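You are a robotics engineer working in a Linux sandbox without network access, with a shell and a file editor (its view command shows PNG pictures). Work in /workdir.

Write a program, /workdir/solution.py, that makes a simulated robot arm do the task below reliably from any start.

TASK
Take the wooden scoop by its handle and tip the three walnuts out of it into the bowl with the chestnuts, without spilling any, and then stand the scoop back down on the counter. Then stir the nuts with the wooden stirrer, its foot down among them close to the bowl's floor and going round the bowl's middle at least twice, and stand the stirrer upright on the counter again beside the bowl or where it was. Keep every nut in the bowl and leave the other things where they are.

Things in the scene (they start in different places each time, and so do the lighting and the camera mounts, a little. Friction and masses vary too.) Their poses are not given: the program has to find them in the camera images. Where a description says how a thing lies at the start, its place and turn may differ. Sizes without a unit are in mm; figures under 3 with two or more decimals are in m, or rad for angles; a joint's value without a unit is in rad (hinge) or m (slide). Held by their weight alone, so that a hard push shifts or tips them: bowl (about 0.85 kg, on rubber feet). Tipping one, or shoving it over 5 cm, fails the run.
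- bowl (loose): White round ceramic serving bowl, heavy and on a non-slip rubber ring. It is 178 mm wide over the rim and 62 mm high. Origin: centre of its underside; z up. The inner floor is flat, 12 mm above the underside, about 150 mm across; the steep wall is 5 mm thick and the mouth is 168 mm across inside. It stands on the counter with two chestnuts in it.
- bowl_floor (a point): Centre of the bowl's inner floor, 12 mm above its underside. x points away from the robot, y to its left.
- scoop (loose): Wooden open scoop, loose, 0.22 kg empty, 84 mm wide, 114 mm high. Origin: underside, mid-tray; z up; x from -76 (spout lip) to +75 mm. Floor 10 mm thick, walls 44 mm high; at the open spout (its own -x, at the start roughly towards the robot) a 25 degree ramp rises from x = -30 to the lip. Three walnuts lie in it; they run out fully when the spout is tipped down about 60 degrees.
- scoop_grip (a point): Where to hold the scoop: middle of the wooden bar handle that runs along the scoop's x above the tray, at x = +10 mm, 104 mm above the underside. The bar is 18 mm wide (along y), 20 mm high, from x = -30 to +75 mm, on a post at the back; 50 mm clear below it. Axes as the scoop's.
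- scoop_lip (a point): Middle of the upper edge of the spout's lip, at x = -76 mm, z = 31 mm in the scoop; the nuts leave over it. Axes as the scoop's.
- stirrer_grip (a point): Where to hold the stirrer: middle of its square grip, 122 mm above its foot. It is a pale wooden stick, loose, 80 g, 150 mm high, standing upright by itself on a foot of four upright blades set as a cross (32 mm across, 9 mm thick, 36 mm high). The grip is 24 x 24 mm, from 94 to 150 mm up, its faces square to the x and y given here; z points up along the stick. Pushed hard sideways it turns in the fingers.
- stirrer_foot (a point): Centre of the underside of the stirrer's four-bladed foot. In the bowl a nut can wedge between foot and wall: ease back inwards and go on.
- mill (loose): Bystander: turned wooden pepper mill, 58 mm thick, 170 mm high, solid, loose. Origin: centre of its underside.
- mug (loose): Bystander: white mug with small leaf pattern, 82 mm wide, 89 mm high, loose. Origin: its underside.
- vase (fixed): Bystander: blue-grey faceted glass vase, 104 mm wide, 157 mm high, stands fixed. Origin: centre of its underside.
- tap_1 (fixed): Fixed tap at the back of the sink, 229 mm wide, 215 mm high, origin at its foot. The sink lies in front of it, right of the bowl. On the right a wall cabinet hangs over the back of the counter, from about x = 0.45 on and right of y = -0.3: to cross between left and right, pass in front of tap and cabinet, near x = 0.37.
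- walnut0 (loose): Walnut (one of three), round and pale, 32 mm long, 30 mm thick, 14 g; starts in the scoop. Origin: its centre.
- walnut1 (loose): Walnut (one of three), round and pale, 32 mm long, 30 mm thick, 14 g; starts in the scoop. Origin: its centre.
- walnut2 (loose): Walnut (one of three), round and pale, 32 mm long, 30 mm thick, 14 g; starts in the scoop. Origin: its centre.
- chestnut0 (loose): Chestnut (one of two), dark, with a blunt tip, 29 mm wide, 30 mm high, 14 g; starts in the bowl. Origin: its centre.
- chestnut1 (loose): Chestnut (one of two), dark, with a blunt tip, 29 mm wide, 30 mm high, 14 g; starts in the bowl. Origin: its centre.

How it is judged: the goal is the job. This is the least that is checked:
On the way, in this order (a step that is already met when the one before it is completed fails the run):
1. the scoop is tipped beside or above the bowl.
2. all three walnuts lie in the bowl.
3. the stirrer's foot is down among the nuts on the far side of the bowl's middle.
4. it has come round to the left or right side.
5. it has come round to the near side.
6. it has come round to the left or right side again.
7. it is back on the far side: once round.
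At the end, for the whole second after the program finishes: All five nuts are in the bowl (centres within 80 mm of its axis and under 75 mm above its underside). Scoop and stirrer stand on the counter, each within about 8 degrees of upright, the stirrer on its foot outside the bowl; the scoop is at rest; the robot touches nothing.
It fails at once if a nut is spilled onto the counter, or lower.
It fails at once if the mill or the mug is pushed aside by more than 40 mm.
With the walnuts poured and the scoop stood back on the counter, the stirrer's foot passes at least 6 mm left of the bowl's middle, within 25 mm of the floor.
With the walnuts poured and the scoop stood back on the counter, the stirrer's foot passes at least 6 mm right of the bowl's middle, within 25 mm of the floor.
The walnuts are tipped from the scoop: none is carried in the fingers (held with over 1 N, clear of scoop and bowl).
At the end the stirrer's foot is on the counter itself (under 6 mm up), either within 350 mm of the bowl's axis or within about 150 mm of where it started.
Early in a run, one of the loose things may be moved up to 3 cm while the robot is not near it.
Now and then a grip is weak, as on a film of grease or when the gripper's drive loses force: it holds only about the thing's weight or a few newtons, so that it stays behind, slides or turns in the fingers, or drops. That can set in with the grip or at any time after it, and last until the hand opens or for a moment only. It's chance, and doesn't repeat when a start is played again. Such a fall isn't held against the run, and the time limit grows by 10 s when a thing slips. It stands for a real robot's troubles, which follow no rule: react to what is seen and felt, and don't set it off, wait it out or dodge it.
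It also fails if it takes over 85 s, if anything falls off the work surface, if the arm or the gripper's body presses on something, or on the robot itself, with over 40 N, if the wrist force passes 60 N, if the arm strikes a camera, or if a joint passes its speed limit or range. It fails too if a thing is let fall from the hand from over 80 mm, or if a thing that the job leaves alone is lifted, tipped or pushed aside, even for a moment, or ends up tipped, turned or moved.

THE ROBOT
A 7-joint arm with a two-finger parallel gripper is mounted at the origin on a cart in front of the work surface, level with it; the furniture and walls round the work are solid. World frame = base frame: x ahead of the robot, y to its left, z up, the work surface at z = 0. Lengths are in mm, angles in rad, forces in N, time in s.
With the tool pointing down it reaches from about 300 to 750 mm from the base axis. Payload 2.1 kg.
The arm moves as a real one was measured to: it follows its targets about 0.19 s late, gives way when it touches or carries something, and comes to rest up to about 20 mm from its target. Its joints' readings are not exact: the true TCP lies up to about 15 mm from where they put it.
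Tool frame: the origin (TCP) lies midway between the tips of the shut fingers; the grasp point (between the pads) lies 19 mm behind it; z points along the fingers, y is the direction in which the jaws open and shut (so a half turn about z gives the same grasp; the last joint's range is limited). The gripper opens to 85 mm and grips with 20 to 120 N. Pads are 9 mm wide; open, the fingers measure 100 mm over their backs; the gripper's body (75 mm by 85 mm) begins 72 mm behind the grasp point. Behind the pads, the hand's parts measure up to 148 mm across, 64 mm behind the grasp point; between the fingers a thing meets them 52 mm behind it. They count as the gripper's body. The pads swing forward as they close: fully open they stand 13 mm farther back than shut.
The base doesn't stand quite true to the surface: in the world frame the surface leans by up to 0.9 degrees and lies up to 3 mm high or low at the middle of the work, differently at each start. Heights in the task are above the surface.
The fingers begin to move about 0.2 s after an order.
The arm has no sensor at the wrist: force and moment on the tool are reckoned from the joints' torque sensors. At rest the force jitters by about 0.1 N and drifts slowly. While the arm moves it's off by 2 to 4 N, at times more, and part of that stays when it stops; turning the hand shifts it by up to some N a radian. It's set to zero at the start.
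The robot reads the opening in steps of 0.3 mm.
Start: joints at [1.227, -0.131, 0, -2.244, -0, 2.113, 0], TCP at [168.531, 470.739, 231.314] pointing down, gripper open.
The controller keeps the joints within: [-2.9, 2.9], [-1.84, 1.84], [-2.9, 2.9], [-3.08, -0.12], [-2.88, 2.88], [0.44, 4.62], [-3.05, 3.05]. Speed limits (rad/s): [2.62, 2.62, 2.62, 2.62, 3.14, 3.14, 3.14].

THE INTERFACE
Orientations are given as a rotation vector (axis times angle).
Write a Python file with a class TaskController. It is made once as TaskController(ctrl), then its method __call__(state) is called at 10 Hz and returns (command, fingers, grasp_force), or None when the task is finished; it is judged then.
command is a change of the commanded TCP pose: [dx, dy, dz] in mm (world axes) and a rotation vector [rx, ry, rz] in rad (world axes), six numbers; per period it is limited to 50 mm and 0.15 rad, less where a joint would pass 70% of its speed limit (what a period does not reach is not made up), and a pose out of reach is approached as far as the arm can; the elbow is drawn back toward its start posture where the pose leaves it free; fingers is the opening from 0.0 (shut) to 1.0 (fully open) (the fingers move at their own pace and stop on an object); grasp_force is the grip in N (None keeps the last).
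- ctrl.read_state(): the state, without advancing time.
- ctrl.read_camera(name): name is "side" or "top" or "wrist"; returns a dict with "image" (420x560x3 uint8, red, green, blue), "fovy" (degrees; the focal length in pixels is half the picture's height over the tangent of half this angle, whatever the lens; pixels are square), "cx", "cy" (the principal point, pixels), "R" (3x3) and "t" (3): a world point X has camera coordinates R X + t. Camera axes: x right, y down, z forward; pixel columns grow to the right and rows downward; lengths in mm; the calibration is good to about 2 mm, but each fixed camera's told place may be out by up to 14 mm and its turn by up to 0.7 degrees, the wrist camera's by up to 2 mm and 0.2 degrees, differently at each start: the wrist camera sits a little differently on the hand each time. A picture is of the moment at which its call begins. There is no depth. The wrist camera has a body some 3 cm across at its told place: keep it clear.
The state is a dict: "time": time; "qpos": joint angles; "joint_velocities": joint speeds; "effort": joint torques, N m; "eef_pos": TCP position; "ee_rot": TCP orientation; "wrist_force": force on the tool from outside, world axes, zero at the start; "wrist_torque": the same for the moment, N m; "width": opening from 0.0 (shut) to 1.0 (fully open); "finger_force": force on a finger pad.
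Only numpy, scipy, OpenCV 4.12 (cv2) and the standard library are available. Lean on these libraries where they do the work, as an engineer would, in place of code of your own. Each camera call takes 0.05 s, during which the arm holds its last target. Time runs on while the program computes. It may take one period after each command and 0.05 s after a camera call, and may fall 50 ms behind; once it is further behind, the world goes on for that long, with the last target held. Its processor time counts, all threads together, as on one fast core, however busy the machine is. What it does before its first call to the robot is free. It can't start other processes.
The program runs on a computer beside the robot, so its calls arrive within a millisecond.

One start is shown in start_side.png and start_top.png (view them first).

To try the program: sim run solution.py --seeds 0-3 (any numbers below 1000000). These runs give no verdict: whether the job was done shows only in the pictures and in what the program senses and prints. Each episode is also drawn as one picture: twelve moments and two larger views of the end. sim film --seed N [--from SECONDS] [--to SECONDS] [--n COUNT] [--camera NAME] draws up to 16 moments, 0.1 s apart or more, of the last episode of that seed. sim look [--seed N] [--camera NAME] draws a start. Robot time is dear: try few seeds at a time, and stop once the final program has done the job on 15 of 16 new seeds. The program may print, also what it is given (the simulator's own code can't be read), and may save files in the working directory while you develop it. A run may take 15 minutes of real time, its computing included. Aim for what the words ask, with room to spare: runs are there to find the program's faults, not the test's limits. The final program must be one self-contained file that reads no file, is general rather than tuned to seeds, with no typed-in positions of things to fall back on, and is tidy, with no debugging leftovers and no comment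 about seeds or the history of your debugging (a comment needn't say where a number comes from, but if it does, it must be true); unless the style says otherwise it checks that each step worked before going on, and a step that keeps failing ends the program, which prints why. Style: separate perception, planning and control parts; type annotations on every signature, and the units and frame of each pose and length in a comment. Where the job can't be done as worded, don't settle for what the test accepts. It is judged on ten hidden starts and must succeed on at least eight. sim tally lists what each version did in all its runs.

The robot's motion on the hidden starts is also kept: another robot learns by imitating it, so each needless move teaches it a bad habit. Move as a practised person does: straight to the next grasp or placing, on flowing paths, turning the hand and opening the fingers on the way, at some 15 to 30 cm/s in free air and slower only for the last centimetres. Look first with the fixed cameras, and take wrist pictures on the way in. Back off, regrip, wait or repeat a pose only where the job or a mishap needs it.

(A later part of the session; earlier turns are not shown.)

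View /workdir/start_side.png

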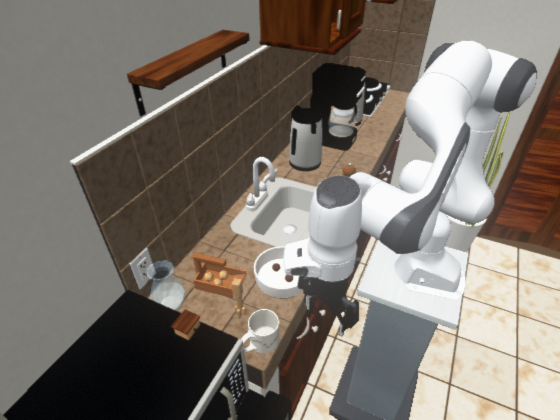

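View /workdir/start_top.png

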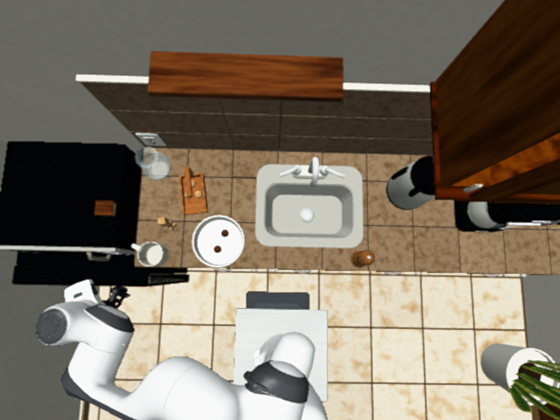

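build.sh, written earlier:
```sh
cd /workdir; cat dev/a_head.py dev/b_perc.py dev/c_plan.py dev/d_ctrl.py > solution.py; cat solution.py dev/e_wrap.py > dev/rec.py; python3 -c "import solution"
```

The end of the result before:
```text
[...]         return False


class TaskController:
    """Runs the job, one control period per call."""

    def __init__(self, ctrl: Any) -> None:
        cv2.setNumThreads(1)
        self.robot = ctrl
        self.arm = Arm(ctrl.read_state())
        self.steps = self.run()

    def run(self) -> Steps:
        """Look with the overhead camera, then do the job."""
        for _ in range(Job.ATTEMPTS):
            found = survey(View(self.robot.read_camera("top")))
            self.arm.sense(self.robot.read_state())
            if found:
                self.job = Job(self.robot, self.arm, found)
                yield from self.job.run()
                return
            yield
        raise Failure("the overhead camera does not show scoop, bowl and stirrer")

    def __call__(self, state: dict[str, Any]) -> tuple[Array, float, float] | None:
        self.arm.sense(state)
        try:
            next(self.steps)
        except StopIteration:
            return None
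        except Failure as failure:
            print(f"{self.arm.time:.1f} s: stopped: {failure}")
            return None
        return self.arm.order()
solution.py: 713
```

```bash
cd /workdir && sh dev/build.sh && cat -n solution.py | sed -n 1,640p
```

```bash
cd /workdir && cat -n solution.py | sed -n 640,1250p
```

```text
     1	"""Tip the walnuts from the scoop into the bowl, then stir them with the stirrer.
     2	
     3	Lengths are in mm, angles in rad, forces in N and times in s. A pose is a 4x4 matrix; unless
     4	its comment says otherwise it is given in the world (robot base) frame. The file has four
     5	parts: geometry, perception, planning and control.
     6	"""
     7	from __future__ import annotations
     8	
     9	import copy
    10	import itertools
    11	from collections import deque
    12	from collections.abc import Callable, Generator, Iterable, Sequence
    13	from dataclasses import dataclass
    14	from typing import Any
    15	
    16	import cv2
    17	import numpy as np
    18	from scipy.optimize import least_squares
    19	from scipy.spatial.transform import Rotation
    20	
    21	Array = np.ndarray
    22	Pose = np.ndarray
    23	
    24	# =============================================================================================
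    25	# Geometry
    26	# =============================================================================================
    27	
    28	UP = np.array([0.0, 0.0, 1.0])
    29	
    30	BOWL_RIM_RADIUS = 89.0  # mm, outside
    31	BOWL_MOUTH_RADIUS = 84.0  # mm, inside
    32	BOWL_HEIGHT = 62.0  # mm above the bowl's underside
    33	BOWL_FLOOR = 12.0  # mm above the bowl's underside
    34	NUT_SIZE = 30.0  # mm
    35	SCOOP_GRIP = np.array([10.0, 0.0, 104.0])  # mm, scoop frame
    36	SCOOP_LIP = np.array([-76.0, 0.0, 31.0])  # mm, scoop frame
    37	SCOOP_HALF_WIDTH = 42.0  # mm
    38	SCOOP_HEIGHT = 114.0  # mm
    39	STIRRER_GRIP = np.array([0.0, 0.0, 122.0])  # mm, stirrer frame (origin under the foot)
    40	STIRRER_HEIGHT = 150.0  # mm
    41	MILL_RADIUS = 29.0  # mm
    42	MUG_HEIGHT = 89.0  # mm
    43	PAD_SETBACK = 19.0  # mm from the TCP back to the grasp point
    44	FULL_OPENING = 85.0  # mm
    45	
    46	
    47	def make_pose(position: Iterable[float], yaw: float = 0.0, pitch: float = 0.0) -> Pose:
    48	    """Pose at `position` (mm), turned by `yaw` about z and then by `pitch` about its own y."""
    49	    pose = np.eye(4)
    50	    pose[:3, :3] = Rotation.from_euler("ZY", [yaw, pitch]).as_matrix()
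    51	    pose[:3, 3] = list(position)
    52	    return pose
    53	
    54	
    55	def transform(pose: Pose, points: Array) -> Array:
    56	    """Points (mm) given in the frame `pose`, expressed in the frame that `pose` is given in."""
    57	    return points @ pose[:3, :3].T + pose[:3, 3]
    58	
    59	
    60	def displaced(pose: Pose, twist: Array) -> Pose:
    61	    """`pose` shifted by twist[:3] (mm) and turned about its origin by twist[3:] (rad)."""
    62	    moved = pose.copy()
    63	    moved[:3, :3] = Rotation.from_rotvec(twist[3:]).as_matrix() @ pose[:3, :3]
    64	    moved[:3, 3] += twist[:3]
    65	    return moved
    66	
    67	
    68	def shifted(pose: Pose, offset: Array) -> Pose:
    69	    """`pose` shifted by `offset` (mm, world axes)."""
    70	    return displaced(pose, np.r_[offset, 0.0, 0.0, 0.0])
    71	
    72	
    73	def twist_between(start: Pose, end: Pose) -> Array:
    74	    """The twist (mm, rad) for which displaced(start, twist) equals `end`."""
    75	    turn = Rotation.from_matrix(end[:3, :3] @ start[:3, :3].T).as_rotvec()
    76	    return np.r_[end[:3, 3] - start[:3, 3], turn]
    77	
    78	
    79	def pitched(pose: Pose, pivot: Array, angle: float) -> Pose:
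    80	    """`pose` turned by `angle` about its own y through `pivot` (mm, its own frame)."""
    81	    return pose @ make_pose(pivot, pitch=angle) @ make_pose(-pivot)
    82	
    83	
    84	def yaw_of(pose: Pose) -> float:
    85	    """Heading (rad) of the pose's x axis, read from its y axis so that pitch has no effect."""
    86	    return float(np.arctan2(-pose[0, 1], pose[1, 1]))
    87	
    88	
    89	def tilt_of(pose: Pose) -> float:
    90	    """Angle (rad) between the pose's z axis and the vertical."""
    91	    return float(np.arccos(np.clip(pose[2, 2], -1.0, 1.0)))
    92	
    93	
    94	def norm(vector: Array) -> float:
    95	    """Length of a vector."""
    96	    return float(np.linalg.norm(vector))
    97	
    98	
    99	# =============================================================================================
   100	# Perception
   101	# =============================================================================================
   102	
   103	class View:
   104	    """One picture (float RGB) with its calibration."""
   105	
   106	    def __init__(self, shot: dict[str, Any]) -> None:
   107	        self.rgb = cv2.GaussianBlur(shot["image"].astype(np.float32), (0, 0), 0.7)
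   108	        self.rotation = np.asarray(shot["R"])  # world to camera
   109	        self.translation = np.asarray(shot["t"])  # mm, camera frame
   110	        self.centre = np.array([shot["cx"], shot["cy"]])  # px
   111	        self.focal = 0.5 * self.rgb.shape[0] / np.tan(np.radians(shot["fovy"]) / 2)  # px
   112	        self.origin = -self.rotation.T @ self.translation  # mm, world
   113	        self.clear = (self.rgb[..., 0] > 24.0).astype(np.uint8)  # not the black hand
   114	
   115	    def without(self, mask: Array) -> View:
   116	        """This view with the pixels of `mask`, and a margin round them, marked as hidden."""
   117	        view = copy.copy(self)
   118	        view.clear = self.clear & (cv2.dilate(mask, np.ones((11, 11))) == 0)
   119	        return view
   120	
   121	    def project(self, points: Array) -> Array:
   122	        """Pixels of world points (mm)."""
   123	        local = points @ self.rotation.T + self.translation
   124	        return self.focal * local[..., :2] / np.maximum(local[..., 2:], 1.0) + self.centre
   125	
   126	    def back_project(self, pixel: Array, height: float) -> Array:
   127	        """World point (mm) at z = `height` (mm) that is seen at `pixel`."""
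   128	        ray = self.rotation.T @ np.r_[(pixel - self.centre) / self.focal, 1.0]
   129	        return self.origin + ray * (height - self.origin[2]) / ray[2]
   130	
   131	    def scale_at(self, point: Array) -> float:
   132	        """Pixels per mm at a world point (mm)."""
   133	        return float(self.focal / max((self.rotation @ point + self.translation)[2], 1.0))
   134	
   135	
   136	def sample(image: Array, pixels: Array) -> Array:
   137	    """Values of `image` at an (n, m, 2) array of pixels; zero outside the picture."""
   138	    return cv2.remap(image, pixels.astype(np.float32), None, cv2.INTER_LINEAR)
   139	
   140	
   141	def redness(rgb: Array) -> Array:
   142	    """High on the orange wood of scoop and mill, whether lit or shaded."""
   143	    return 100.0 * np.log((rgb[..., 0] + 4.0) / (rgb[..., 2] + 4.0))
   144	
   145	
   146	def paleness(rgb: Array) -> Array:
   147	    """High on lit pale wood; low on the counter, on orange wood and on white."""
   148	    red, green, blue = cv2.split(rgb)
   149	    return np.minimum(3.2 * green - red - 2.0 * blue, red - blue)
   150	
   151	
   152	def whiteness(rgb: Array) -> Array:
   153	    """High on white, the more so where it is lit."""
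   154	    return 100.0 * rgb[..., 2] / (rgb[..., 0] + 20.0) + 0.3 * rgb[..., 2]
   155	
   156	
   157	def box(x: Sequence[float], y: Sequence[float], z: Sequence[float]) -> Array:
   158	    """Corners (mm) of the box with the given extents; a single z makes it a flat face."""
   159	    return np.array(list(itertools.product(x, y, z)), float)
   160	
   161	
   162	def disc(radius: float, z: float) -> Array:
   163	    """Points (mm) round a level circle about the z axis."""
   164	    angles = np.linspace(0.0, 2 * np.pi, 36, endpoint=False)
   165	    return np.c_[radius * np.cos(angles), radius * np.sin(angles), np.full(angles.size, z)]
   166	
   167	
   168	@dataclass(frozen=True)
   169	class Shape:
   170	    """How a thing looks: convex parts (mm, its own frame), listed from the bottom up.
   171	
   172	    A part marked True stands out in the picture `cue`; one marked False only hides others.
   173	    """
   174	
   175	    parts: tuple[tuple[Array, bool], ...]
   176	    cue: Callable[[Array], Array]
   177	    anchor: Array  # mm, own frame: the point about which pose corrections turn
   178	    middle: Array  # mm, own frame: the middle of what stands out, seen from above
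   179	    spacing: float  # px between outline samples
   180	    min_visible: float  # share of the outline that must be in view to fix the pose
   181	    side_play: float = 0.0  # mm it may plausibly slide along its own x when held
   182	    swing: float = 0.0  # rad it may plausibly pitch between the pads
   183	    symmetry: float = 2 * np.pi  # rad about z after which it looks the same
   184	
   185	
   186	SCOOP = Shape(
   187	    parts=(
   188	        (box((-67, 67), (-42, 42), (0, 10)), True),
   189	        (box((-74, 67), (-42, -36), (27, 43)), True),
   190	        (box((-74, 67), (36, 42), (27, 43)), True),
   191	        (box((-67, 67), (-42, 42), (10, 43)), True),
   192	        (np.r_[box((-77,), (-42, 42), (27,)), box((-75,), (-42, 42), (31,)),
   193	               box((-30,), (-42, 42), (5, 10))], True),
   194	        (box((60, 74), (-7, 7), (10, 94)), True),
   195	        (box((-30, 74.5), (-8.8, 8.8), (94.5, 113)), True),
   196	    ),
   197	    cue=redness, anchor=SCOOP_GRIP, middle=40 * UP, spacing=5.0, min_visible=0.65,
   198	    side_play=8.0, swing=1.3)
   199	
   200	STIRRER = Shape(
   201	    parts=(
   202	        (box((-16, 16), (-4.5, 4.5), (0, 35)), False),
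   203	        (box((-4.5, 4.5), (-16, 16), (0, 35)), False),
   204	        (box((-15, -8), (-3.5, 3.5), (36,)), True),
   205	        (box((8, 15), (-3.5, 3.5), (36,)), True),
   206	        (box((-3.5, 3.5), (-15, -8), (36,)), True),
   207	        (box((-3.5, 3.5), (8, 15), (36,)), True),
   208	        (box((-8, 8), (-8, 8), (36, 94)), False),
   209	        (box((-12, 12), (-12, 12), (94, 149)), False),
   210	        (box((-11.4, 11.4), (-11.4, 11.4), (149.5,)), True),
   211	    ),
   212	    cue=paleness, anchor=STIRRER_GRIP, middle=STIRRER_HEIGHT * UP, spacing=2.5,
   213	    min_visible=0.65, side_play=0.1, swing=0.45, symmetry=np.pi / 2)
   214	
   215	BOWL = Shape(
   216	    parts=((disc(BOWL_RIM_RADIUS, BOWL_HEIGHT), True),),
   217	    cue=whiteness, anchor=BOWL_HEIGHT * UP, middle=BOWL_HEIGHT * UP, spacing=6.0, min_visible=0.35)
   218	
   219	
   220	MIN_SUPPORT = 0.72  # share of the visible outline that a true fit finds in the picture
   221	MIN_HELD_SUPPORT = 0.62  # the same for a held thing, which the pads partly hide
   222	
   223	
   224	@dataclass(frozen=True)
   225	class Sighting:
   226	    """A pose fitted to one picture."""
   227	
   228	    pose: Pose  # world
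   229	    visible: float  # share of the outline that is in the picture and clear of the black hand
   230	    support: float  # share of the visible outline that lies on an edge in the picture
   231	
   232	
   233	def paint(view: View, shape: Shape, pose: Pose, whole: bool = False) -> Array:
   234	    """Mask of the pixels where `shape` at `pose` should stand out, or of the `whole` of it."""
   235	    mask = np.zeros(view.rgb.shape[:2], np.uint8)
   236	    for corners, shows in shape.parts:
   237	        pixels = np.clip(view.project(transform(pose, corners)), -2000, 2000)
   238	        hull = cv2.convexHull(np.round(16 * pixels).astype(np.int32))
   239	        cv2.fillConvexPoly(mask, hull, int(shows or whole), shift=4)
   240	    return mask
   241	
   242	
   243	def outline(view: View, shape: Shape, pose: Pose) -> tuple[Array, Array, float]:
   244	    """Visible outline: world points (mm), outward image normals, and its share of the whole."""
   245	    points, normals = [], []
   246	    for corners in (transform(pose, part) for part, shows in shape.parts if shows):
   247	        pixels = np.clip(view.project(corners), -2000, 2000)
   248	        hull = cv2.convexHull(pixels.astype(np.float32), returnPoints=False).ravel()
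   249	        for a, b in zip(hull, np.roll(hull, -1)):
   250	            side = pixels[b] - pixels[a]
   251	            count = int(norm(side) / shape.spacing)
   252	            if count:
   253	                steps = (np.arange(count)[:, None] + 0.5) / count
   254	                points.append(corners[a] + steps * (corners[b] - corners[a]))
   255	                normals.append(np.tile(np.array([side[1], -side[0]]) / norm(side), (count, 1)))
   256	    if not points:
   257	        return np.empty((0, 3)), np.empty((0, 2)), 0.0
   258	    points, normals = np.concatenate(points), np.concatenate(normals)
   259	    probes = view.project(points)[:, None] + normals[:, None] * np.array([[-2.0], [2.0]])
   260	    painted = sample(paint(view, shape, pose), probes)
   261	    framed = sample(np.ones(view.rgb.shape[:2], np.uint8), probes).all(axis=1)
   262	    on_outline = (painted[:, 0] > 0) & (painted[:, 1] == 0)
   263	    keep = on_outline & framed & (sample(view.clear, probes)[:, 0] > 0)
   264	    whole = np.count_nonzero(on_outline | ~framed)
   265	    return points[keep], normals[keep], np.count_nonzero(keep) / max(whole, 1)
   266	
   267	
   268	def find_edges(cue: Array, pixels: Array, normals: Array, reach: float) -> tuple[Array, Array]:
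   269	    """Offset (px) along each normal of the steepest fall of `cue` in reach, and that fall."""
   270	    offsets = np.arange(-reach - 1.0, reach + 1.25, 0.25)
   271	    profiles = sample(cue, pixels[:, None] + normals[:, None] * offsets[:, None])
   272	    falls = profiles[:, :-8] - profiles[:, 8:]
   273	    return offsets[4:-4][falls.argmax(axis=1)], falls.max(axis=1)
   274	
   275	
   276	def fit_outline(view: View, cue: Array, shape: Shape, pose: Pose, freedoms: Array,
   277	                reaches: Sequence[float] = (10, 6, 4, 3, 3)) -> Sighting:
   278	    """Pull the outline onto the picture's edges, searching `reaches` px in successive passes.
   279	
   280	    Each row of `freedoms` is a twist (mm, rad, world axes) about the shape's anchor by which
   281	    the pose may change; its size is that of a plausible change.
   282	    """
   283	    min_fall = 8.0
   284	    visible = support = 0.0
   285	    for reach in reaches:
   286	        points, normals, visible = outline(view, shape, pose)
   287	        if len(points) < 15:
   288	            return Sighting(pose, 0.0, 0.0)
   289	        pixels = view.project(points)
   290	        offsets, falls = find_edges(cue, pixels, normals, reach)
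   291	        found = falls > min_fall
   292	        anchor = transform(pose, shape.anchor)
   293	        motions = freedoms[:, None, :3] + np.cross(freedoms[:, None, 3:], points - anchor)
   294	        slopes = ((view.project(points + 0.01 * motions) - pixels) * normals).sum(axis=2).T / 0.01
   295	        matrix = np.r_[slopes[found], np.eye(len(freedoms))]
   296	        wanted = np.r_[offsets[found], np.zeros(len(freedoms))]
   297	        step = least_squares(lambda x: matrix @ x - wanted, np.zeros(len(freedoms)),
< truncated lines 298-369 >
....12 or abs(pose[2, 3] - self.pose[2, 3]) > 30.0:
   370	            return False
   371	        spare_turn = shape.symmetry * round((yaw_of(pose) - yaw_of(self.pose)) / shape.symmetry)
   372	        self.pose = upright(shape, pose) @ make_pose((0, 0, 0), -spare_turn)
   373	        self.sightings += 1
   374	        return True
   375	
   376	    def lose(self, guess: Pose) -> None:
   377	        """Start the search afresh round `guess` (world)."""
   378	        self.pose, self.sightings = make_pose(guess[:3, 3], yaw_of(guess)), 0
   379	
   380	
   381	@dataclass(frozen=True)
   382	class Survey:
   383	    """Rough poses (world) of the things, from the overhead camera."""
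   384	
   385	    scoop: Pose
   386	    bowl: Pose
   387	    stirrer: Pose
   388	    mill: Pose
   389	
   390	
   391	MAP_STEP = 2.5  # mm per cell of the counter map
   392	COUNTER = np.stack(np.meshgrid(np.arange(285, 740, MAP_STEP), np.arange(-460, 540, MAP_STEP),
   393	                               [0.0], indexing="ij"), axis=-1)[:, :, 0]  # mm, world: searched area
   394	
   395	
   396	def best_match(cue_map: Array, footprint: Array) -> tuple[float, Array]:
   397	    """Greatest contrast of a footprint mask with its surround, and where (mm, world) it is."""
   398	    inside = footprint.astype(np.float32)
   399	    ring = cv2.dilate(inside, np.ones((11, 11))) - inside
   400	    contrast = cv2.filter2D(cue_map, -1, inside / inside.sum() - ring / ring.sum())
   401	    return float(contrast.max()), COUNTER[np.unravel_index(contrast.argmax(), contrast.shape)]
   402	
   403	
   404	def survey(view: View) -> Survey | None:
   405	    """Find the things on the counter in an overhead picture; None if one is missing."""
   406	    def mapped(cue: Array, height: float) -> Array:
   407	        """The cue on the counter map, for things at `height` mm, floored at the counter's."""
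   408	        values = sample(cue, view.project(COUNTER + height * UP))
   409	        return np.maximum(values, np.median(values))
   410	
   411	    def blanked(values: Array, height: float, places: Sequence[tuple[Array, float]]) -> Array:
   412	        """A map at `height` mm without what lies within a radius (mm) of given world points."""
   413	        for point, radius in places:
   414	            seen_at = view.back_project(view.project(point), height)
   415	            near = np.linalg.norm(COUNTER[..., :2] - seen_at[:2], axis=2) < radius
   416	            values = np.where(near, values.min(), values)
   417	        return values
   418	
   419	    x, y = MAP_STEP * np.mgrid[-44:45, -44:45]
   420	    red = redness(view.rgb)
   421	    tray_map = mapped(red, 30.0)
   422	    trays = [(*best_match(tray_map, (abs(x * np.cos(yaw) + y * np.sin(yaw)) < 73)
   423	                          & (abs(y * np.cos(yaw) - x * np.sin(yaw)) < SCOOP_HALF_WIDTH)), yaw)
   424	             for yaw in np.arange(-0.8, 0.81, 0.1)]
   425	    scoop_contrast, scoop, scoop_yaw = max(trays, key=lambda tray: tray[0])
   426	    scoop_pose = make_pose(scoop, scoop_yaw)
   427	    bowl_contrast, bowl = best_match(mapped(whiteness(view.rgb), BOWL_HEIGHT),
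   428	                                     np.hypot(x, y) < BOWL_RIM_RADIUS)
   429	    taken = [(transform(scoop_pose, np.array([along, 0.0, 30.0])), 56.0) for along in (-45, 0, 45)]
   430	    taken.append((bowl + BOWL_HEIGHT * UP, BOWL_RIM_RADIUS))
   431	    _, mill = best_match(blanked(mapped(red, 100.0), 100.0, taken), np.hypot(x, y) < MILL_RADIUS)
   432	    tops = blanked(mapped(paleness(view.rgb), STIRRER_HEIGHT), STIRRER_HEIGHT, taken)
   433	    stirrer_contrast, stirrer = best_match(tops, np.hypot(x, y) < 12.5)
   434	    if min(scoop_contrast, bowl_contrast, stirrer_contrast) < 12.0:
   435	        return None
   436	    return Survey(scoop_pose, make_pose(bowl), make_pose(stirrer), make_pose(mill))
   437	
   438	
   439	def locate_held(view: View, shape: Shape, tool: Pose, in_hand: Pose) -> Pose | None:
   440	    """Pose (tool frame) of a thing between the fingers, last seen at `in_hand`; None if lost."""
   441	    cue = shape.cue(view.rgb)
   442	
   443	    def fit(start: Pose, reaches: Sequence[float]) -> Sighting:
   444	        """Fit with the freedoms that the pads leave: sliding over them and pitching."""
   445	        own_axes = np.kron(np.eye(2), start[:3, :3].T)
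   446	        freedoms = np.diag([shape.side_play, 1.0, 8.0, 0.01, 0.15, 0.01]) @ own_axes
   447	        return fit_outline(view, cue, shape, start, freedoms, reaches)
   448	
   449	    seen = fit(tool @ in_hand, (8, 4, 3))
   450	    if seen.support < MIN_HELD_SUPPORT or seen.visible < 0.3:
   451	        level = 0.5 * (np.median(cue) + np.percentile(cue, 99.5))
   452	        gain = np.clip(cue - level, -15.0, 15.0)
   453	        slid = [in_hand @ make_pose(-drop * UP) for drop in (0.0, 12.0, 24.0)]
   454	        swung = [pitched(tool, -PAD_SETBACK * UP, turn) @ pose
   455	                 for turn in np.linspace(-0.8, 0.8, 13) * shape.swing for pose in slid]
   456	        swung.sort(key=lambda start: -gain[paint(view, shape, start) > 0].sum())
   457	        starts = swung[:2] + [tool @ pose for pose in slid[1:]]
   458	        tries = [fit(start, (14, 7, 3)) for start in starts]
   459	        seen = max(tries, key=lambda sighting: sighting.support)
   460	    if seen.support < MIN_HELD_SUPPORT or seen.visible < 0.3:
   461	        return None
   462	    return np.linalg.inv(tool) @ seen.pose
   463	
   464	
   465	def walnut_share(view: View, scoop: Pose) -> float:
   466	    """Share of the floor and ramp of the scoop (world pose) that walnuts cover in the picture."""
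   467	    x, y = np.meshgrid(np.arange(-68.0, 56.0, 2.0), np.arange(-30.0, 31.0, 2.0))
   468	    z = np.interp(x, [SCOOP_LIP[0], -30.0], [SCOOP_LIP[2], 10.0])
   469	    rgb = sample(view.rgb, view.project(transform(scoop, np.stack([x, y, z], axis=-1)))) + 4.0
   470	    hue = np.log(rgb[..., 0] / rgb[..., 1])
   471	    wooden = (hue > 0.1) & (rgb[..., 0] > 35.0)
   472	    if not wooden.any():
   473	        return 0.0
   474	    pale = wooden & (hue < 0.68 * np.percentile(hue[wooden], 75))
   475	    return float(cv2.erode(pale.astype(np.uint8), np.ones((3, 3))).mean())
   476	
   477	
   478	class NutMap:
   479	    """Where nuts lie in the bowl, pieced together from wrist pictures."""
   480	
   481	    STEP = 2.0  # mm per cell
   482	    CELLS = STEP * np.stack(np.mgrid[-36:37, -36:37], axis=-1)  # mm from the bowl's middle, x and y
   483	
   484	    def __init__(self) -> None:
   485	        self.taken = np.zeros(self.CELLS.shape[:2], bool)
   486	
   487	    def update(self, view: View, bowl: Pose) -> None:
   488	        """Take in what a picture shows of the inside of the bowl (world pose)."""
   489	        heights = np.full((*self.taken.shape, 1), BOWL_FLOOR + NUT_SIZE / 2)
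   490	        pixels = view.project(bowl[:3, 3] + np.concatenate([self.CELLS, heights], axis=-1))
   491	        coloured = redness(sample(view.rgb, pixels)) > 38.0
   492	        self.taken = np.where(sample(view.clear, pixels) > 0, coloured, self.taken)
   493	
   494	    def free_spot(self, max_radius: float, near: Array) -> Array:
   495	        """A place within `max_radius` with room for the stirrer's foot, if possible `near`.
   496	
   497	        Places are in mm, x and y from the bowl's middle.
   498	        """
   499	        room = self.STEP * cv2.distanceTransform((~self.taken).astype(np.uint8), cv2.DIST_L2, 5)
   500	        merit = np.minimum(room, 22.0) - 0.05 * np.linalg.norm(self.CELLS - near, axis=-1)
   501	        merit[np.linalg.norm(self.CELLS, axis=-1) > max_radius] = -np.inf
   502	        return self.CELLS[np.unravel_index(merit.argmax(), merit.shape)].copy()
   503	
   504	
   505	# =============================================================================================
   506	# Planning
   507	# =============================================================================================
   508	
   509	FREE_SPEED = 310.0  # mm/s with an empty hand
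   510	CARRY_SPEED = 240.0  # mm/s
   511	NEAR_SPEED = 160.0  # mm/s close to a thing
   512	LIFT_OFF_SPEED = 80.0  # mm/s for the first centimetres of a lift
   513	TOUCH_SPEED = 40.0  # mm/s for the last millimetres of a placing
   514	FREE_TURN_RATE = 1.15  # rad/s with an empty hand
   515	TURN_RATE = 0.9  # rad/s
   516	TIP_RATE = 0.6  # rad/s while pouring
   517	
   518	LANE_X = 410.0  # mm, world: the TCP's lane in front of the tap; the wrist leans back from it
   519	SINK_Y = -80.0  # mm, world: where the lane passes the tap
   520	POUR_YAW = -0.55  # rad: tipping this way keeps the wrist clear of its singularity
   521	POUR_TILT = 1.1  # rad
   522	LIP_SHORT = 12.0  # mm by which the lip stays short of the bowl's middle
   523	STIR_RADIUS = 37.0  # mm: the blades brush a nut that lies against the wall
   524	ENTRY_RADIUS = 30.0  # mm from the bowl's middle within which the foot comes down
   525	STIR_CLEARANCE = 11.0  # mm between the foot and the bowl's floor
   526	STIR_RATE = 3.2  # rad/s
   527	STIR_TURNS = 2.3
   528	
   529	
   530	@dataclass(frozen=True)
   531	class Leg:
   532	    """A straight stretch of a route."""
   533	
   534	    goal: Pose  # world
   535	    speed: float  # mm/s
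   536	    turn_rate: float = TURN_RATE  # rad/s
   537	
   538	
   539	@dataclass(frozen=True)
   540	class Grip:
   541	    """How a thing is taken."""
   542	
   543	    name: str
   544	    shape: Shape  # held at its anchor, with the jaws along its y
   545	    thickness: float  # mm between the pads
   546	    lean: float  # rad by which the hand leans back, away from the wall and the cabinet
   547	    hover: float  # mm of the TCP above the counter on the way in
   548	    opening: float  # mm between the pads on the way in and out
   549	    force: float = 100.0  # N
   550	
   551	    def tool_pose(self, thing: Pose) -> Pose:
   552	        """TCP pose (world) for taking the thing that stands at `thing` (world)."""
   553	        pointing_down = np.diag([1.0, -1.0, -1.0, 1.0])
   554	        return (thing @ make_pose(self.shape.anchor, pitch=-self.lean) @ pointing_down
   555	                @ make_pose(PAD_SETBACK * UP))
   556	
   557	
   558	SCOOP_HOLD = Grip("scoop", SCOOP, thickness=18.0, lean=0.15, hover=200.0, opening=52.0)
   559	
   560	
   561	def plan_stirrer_hold(place: Pose) -> tuple[Grip, float]:
   562	    """Grip for a stirrer at about `place` (world), and the heading (rad) to take it nearest to.
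   563	
   564	    Right of the sink the wrist must stay clear of the wall cabinet: there the hand leans
   565	    towards the robot's base, the more so the farther out the stirrer stands.
   566	    """
   567	    lean, heading = 0.22, -0.1
   568	    if place[1, 3] < SINK_Y:
   569	        lean, heading = float(np.interp(norm(place[:2, 3]), [400.0, 520.0], [0.15, 0.45])), -0.85
   570	    return Grip("stirrer", STIRRER, thickness=24.0, lean=lean, hover=183.0, opening=56.0), heading
   571	
   572	
   573	def at_height(pose: Pose, z: float) -> Pose:
   574	    """`pose` moved up or down to world height `z` (mm)."""
   575	    return shifted(pose, (z - pose[2, 3]) * UP)
   576	
   577	
   578	def lane(start: Pose, end: Pose) -> list[Pose]:
   579	    """The pose in the crossing lane, if the way from `start` to `end` passes the sink."""
   580	    if (start[1, 3] - SINK_Y) * (end[1, 3] - SINK_Y) >= 0:
   581	        return []
   582	    via = displaced(start, twist_between(start, end) * (SINK_Y - start[1, 3]) / (end - start)[1, 3])
   583	    via[0, 3] = LANE_X
   584	    return [via]
   585	
   586	
   587	def passing(start: Pose, end: Pose, point: Array, obstacle: Array, room: float) -> Pose:
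   588	    """A pose between `start` and `end` that keeps `point` (mm, own frame) off `obstacle`.
   589	
   590	    It lies where the point's straight way comes closest to the obstacle (mm, world), pushed
   591	    out level to `room` mm, or to as much room as the two ends have.
   592	    """
   593	    a, b = (transform(pose, point)[:2] - obstacle[:2] for pose in (start, end))
   594	    share = float(np.clip(a @ (a - b) / max((a - b) @ (a - b), 1.0), 0.25, 0.75))
   595	    nearest = a + share * (b - a)
   596	    room = max(min(room, norm(a) + 15.0, norm(b) + 15.0), norm(nearest))
   597	    via = displaced(start, share * twist_between(start, end))
   598	    aside = obstacle[:2] + nearest * room / max(norm(nearest), 1.0) - transform(via, point)[:2]
   599	    return shifted(via, np.r_[aside, 0.0])
   600	
   601	
   602	def reach_route(start: Pose, grip: Grip, thing: Pose, seen: bool) -> list[Leg]:
   603	    """TCP legs from `start` to the grasp of a thing at `thing` (world), `seen` there or not."""
   604	    grasp = grip.tool_pose(thing)
   605	    height = thing[2, 3] + grip.hover
   606	    if seen and norm((grasp - start)[:2, 3]) < 20.0:
   607	        height = grasp[2, 3] + 25.0  # the open fingers already straddle it
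   608	    above = at_height(grasp, height)
   609	    risen = at_height(start, max(start[2, 3], height))
   610	    across = [Leg(pose, FREE_SPEED, FREE_TURN_RATE) for pose in (*lane(risen, above), above)]
   611	    return [Leg(risen, CARRY_SPEED), *across,
   612	            Leg(shifted(grasp, 25.0 * UP), NEAR_SPEED), Leg(grasp, 80.0)]
   613	
   614	
   615	def pour_pose(bowl: Pose, tilt: float) -> Pose:
   616	    """Scoop pose, tipped by `tilt`, with its lip as low over the bowl as rim and nuts allow."""
   617	    heel = transform(make_pose((0, 0, 0), pitch=-tilt), np.array([-68.0, 0.0, 0.0]) - SCOOP_LIP)
   618	    to_rim = np.sqrt(BOWL_MOUTH_RADIUS ** 2 - SCOOP_HALF_WIDTH ** 2) - LIP_SHORT - 8.0
   619	    over_rim = BOWL_HEIGHT + 14.0 - heel[2] - (to_rim - heel[0]) * np.tan(tilt)
   620	    over_nuts = BOWL_FLOOR + NUT_SIZE + 11.0 - heel[2]
   621	    lip = transform(make_pose(bowl[:3, 3], POUR_YAW),
   622	                    np.array([LIP_SHORT, 0.0, max(over_rim, over_nuts, BOWL_HEIGHT)]))
   623	    return make_pose(lip, POUR_YAW, -tilt) @ make_pose(-SCOOP_LIP)
   624	
   625	
   626	def tip_of(scoop: Pose) -> float:
   627	    """Angle (rad) by which the spout of the scoop (world pose) is tipped down."""
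   628	    return float(np.arcsin(np.clip(scoop[2, 0], -1.0, 1.0)))
   629	
   630	
   631	def tipping_route(bowl: Pose, tilts: Iterable[float], rate: float) -> list[Leg]:
   632	    """Scoop legs over the bowl through `tilts` (rad), at `rate` rad/s."""
   633	    return [Leg(pour_pose(bowl, tilt), CARRY_SPEED, rate) for tilt in tilts]
   634	
   635	
   636	def scoop_way(home: Pose, bowl: Pose, neighbours: Sequence[Pose]) -> list[Pose]:
   637	    """Level scoop poses from above `home` to above the bowl, clear of tall `neighbours`."""
   638	    over_bowl = pour_pose(bowl, 0.0)
   639	    lifted = shifted(home, (BOWL_HEIGHT + 18.0) * UP)
   640	    halfway = (lifted[:3, 3] + over_bowl[:3, 3]) / 2
```

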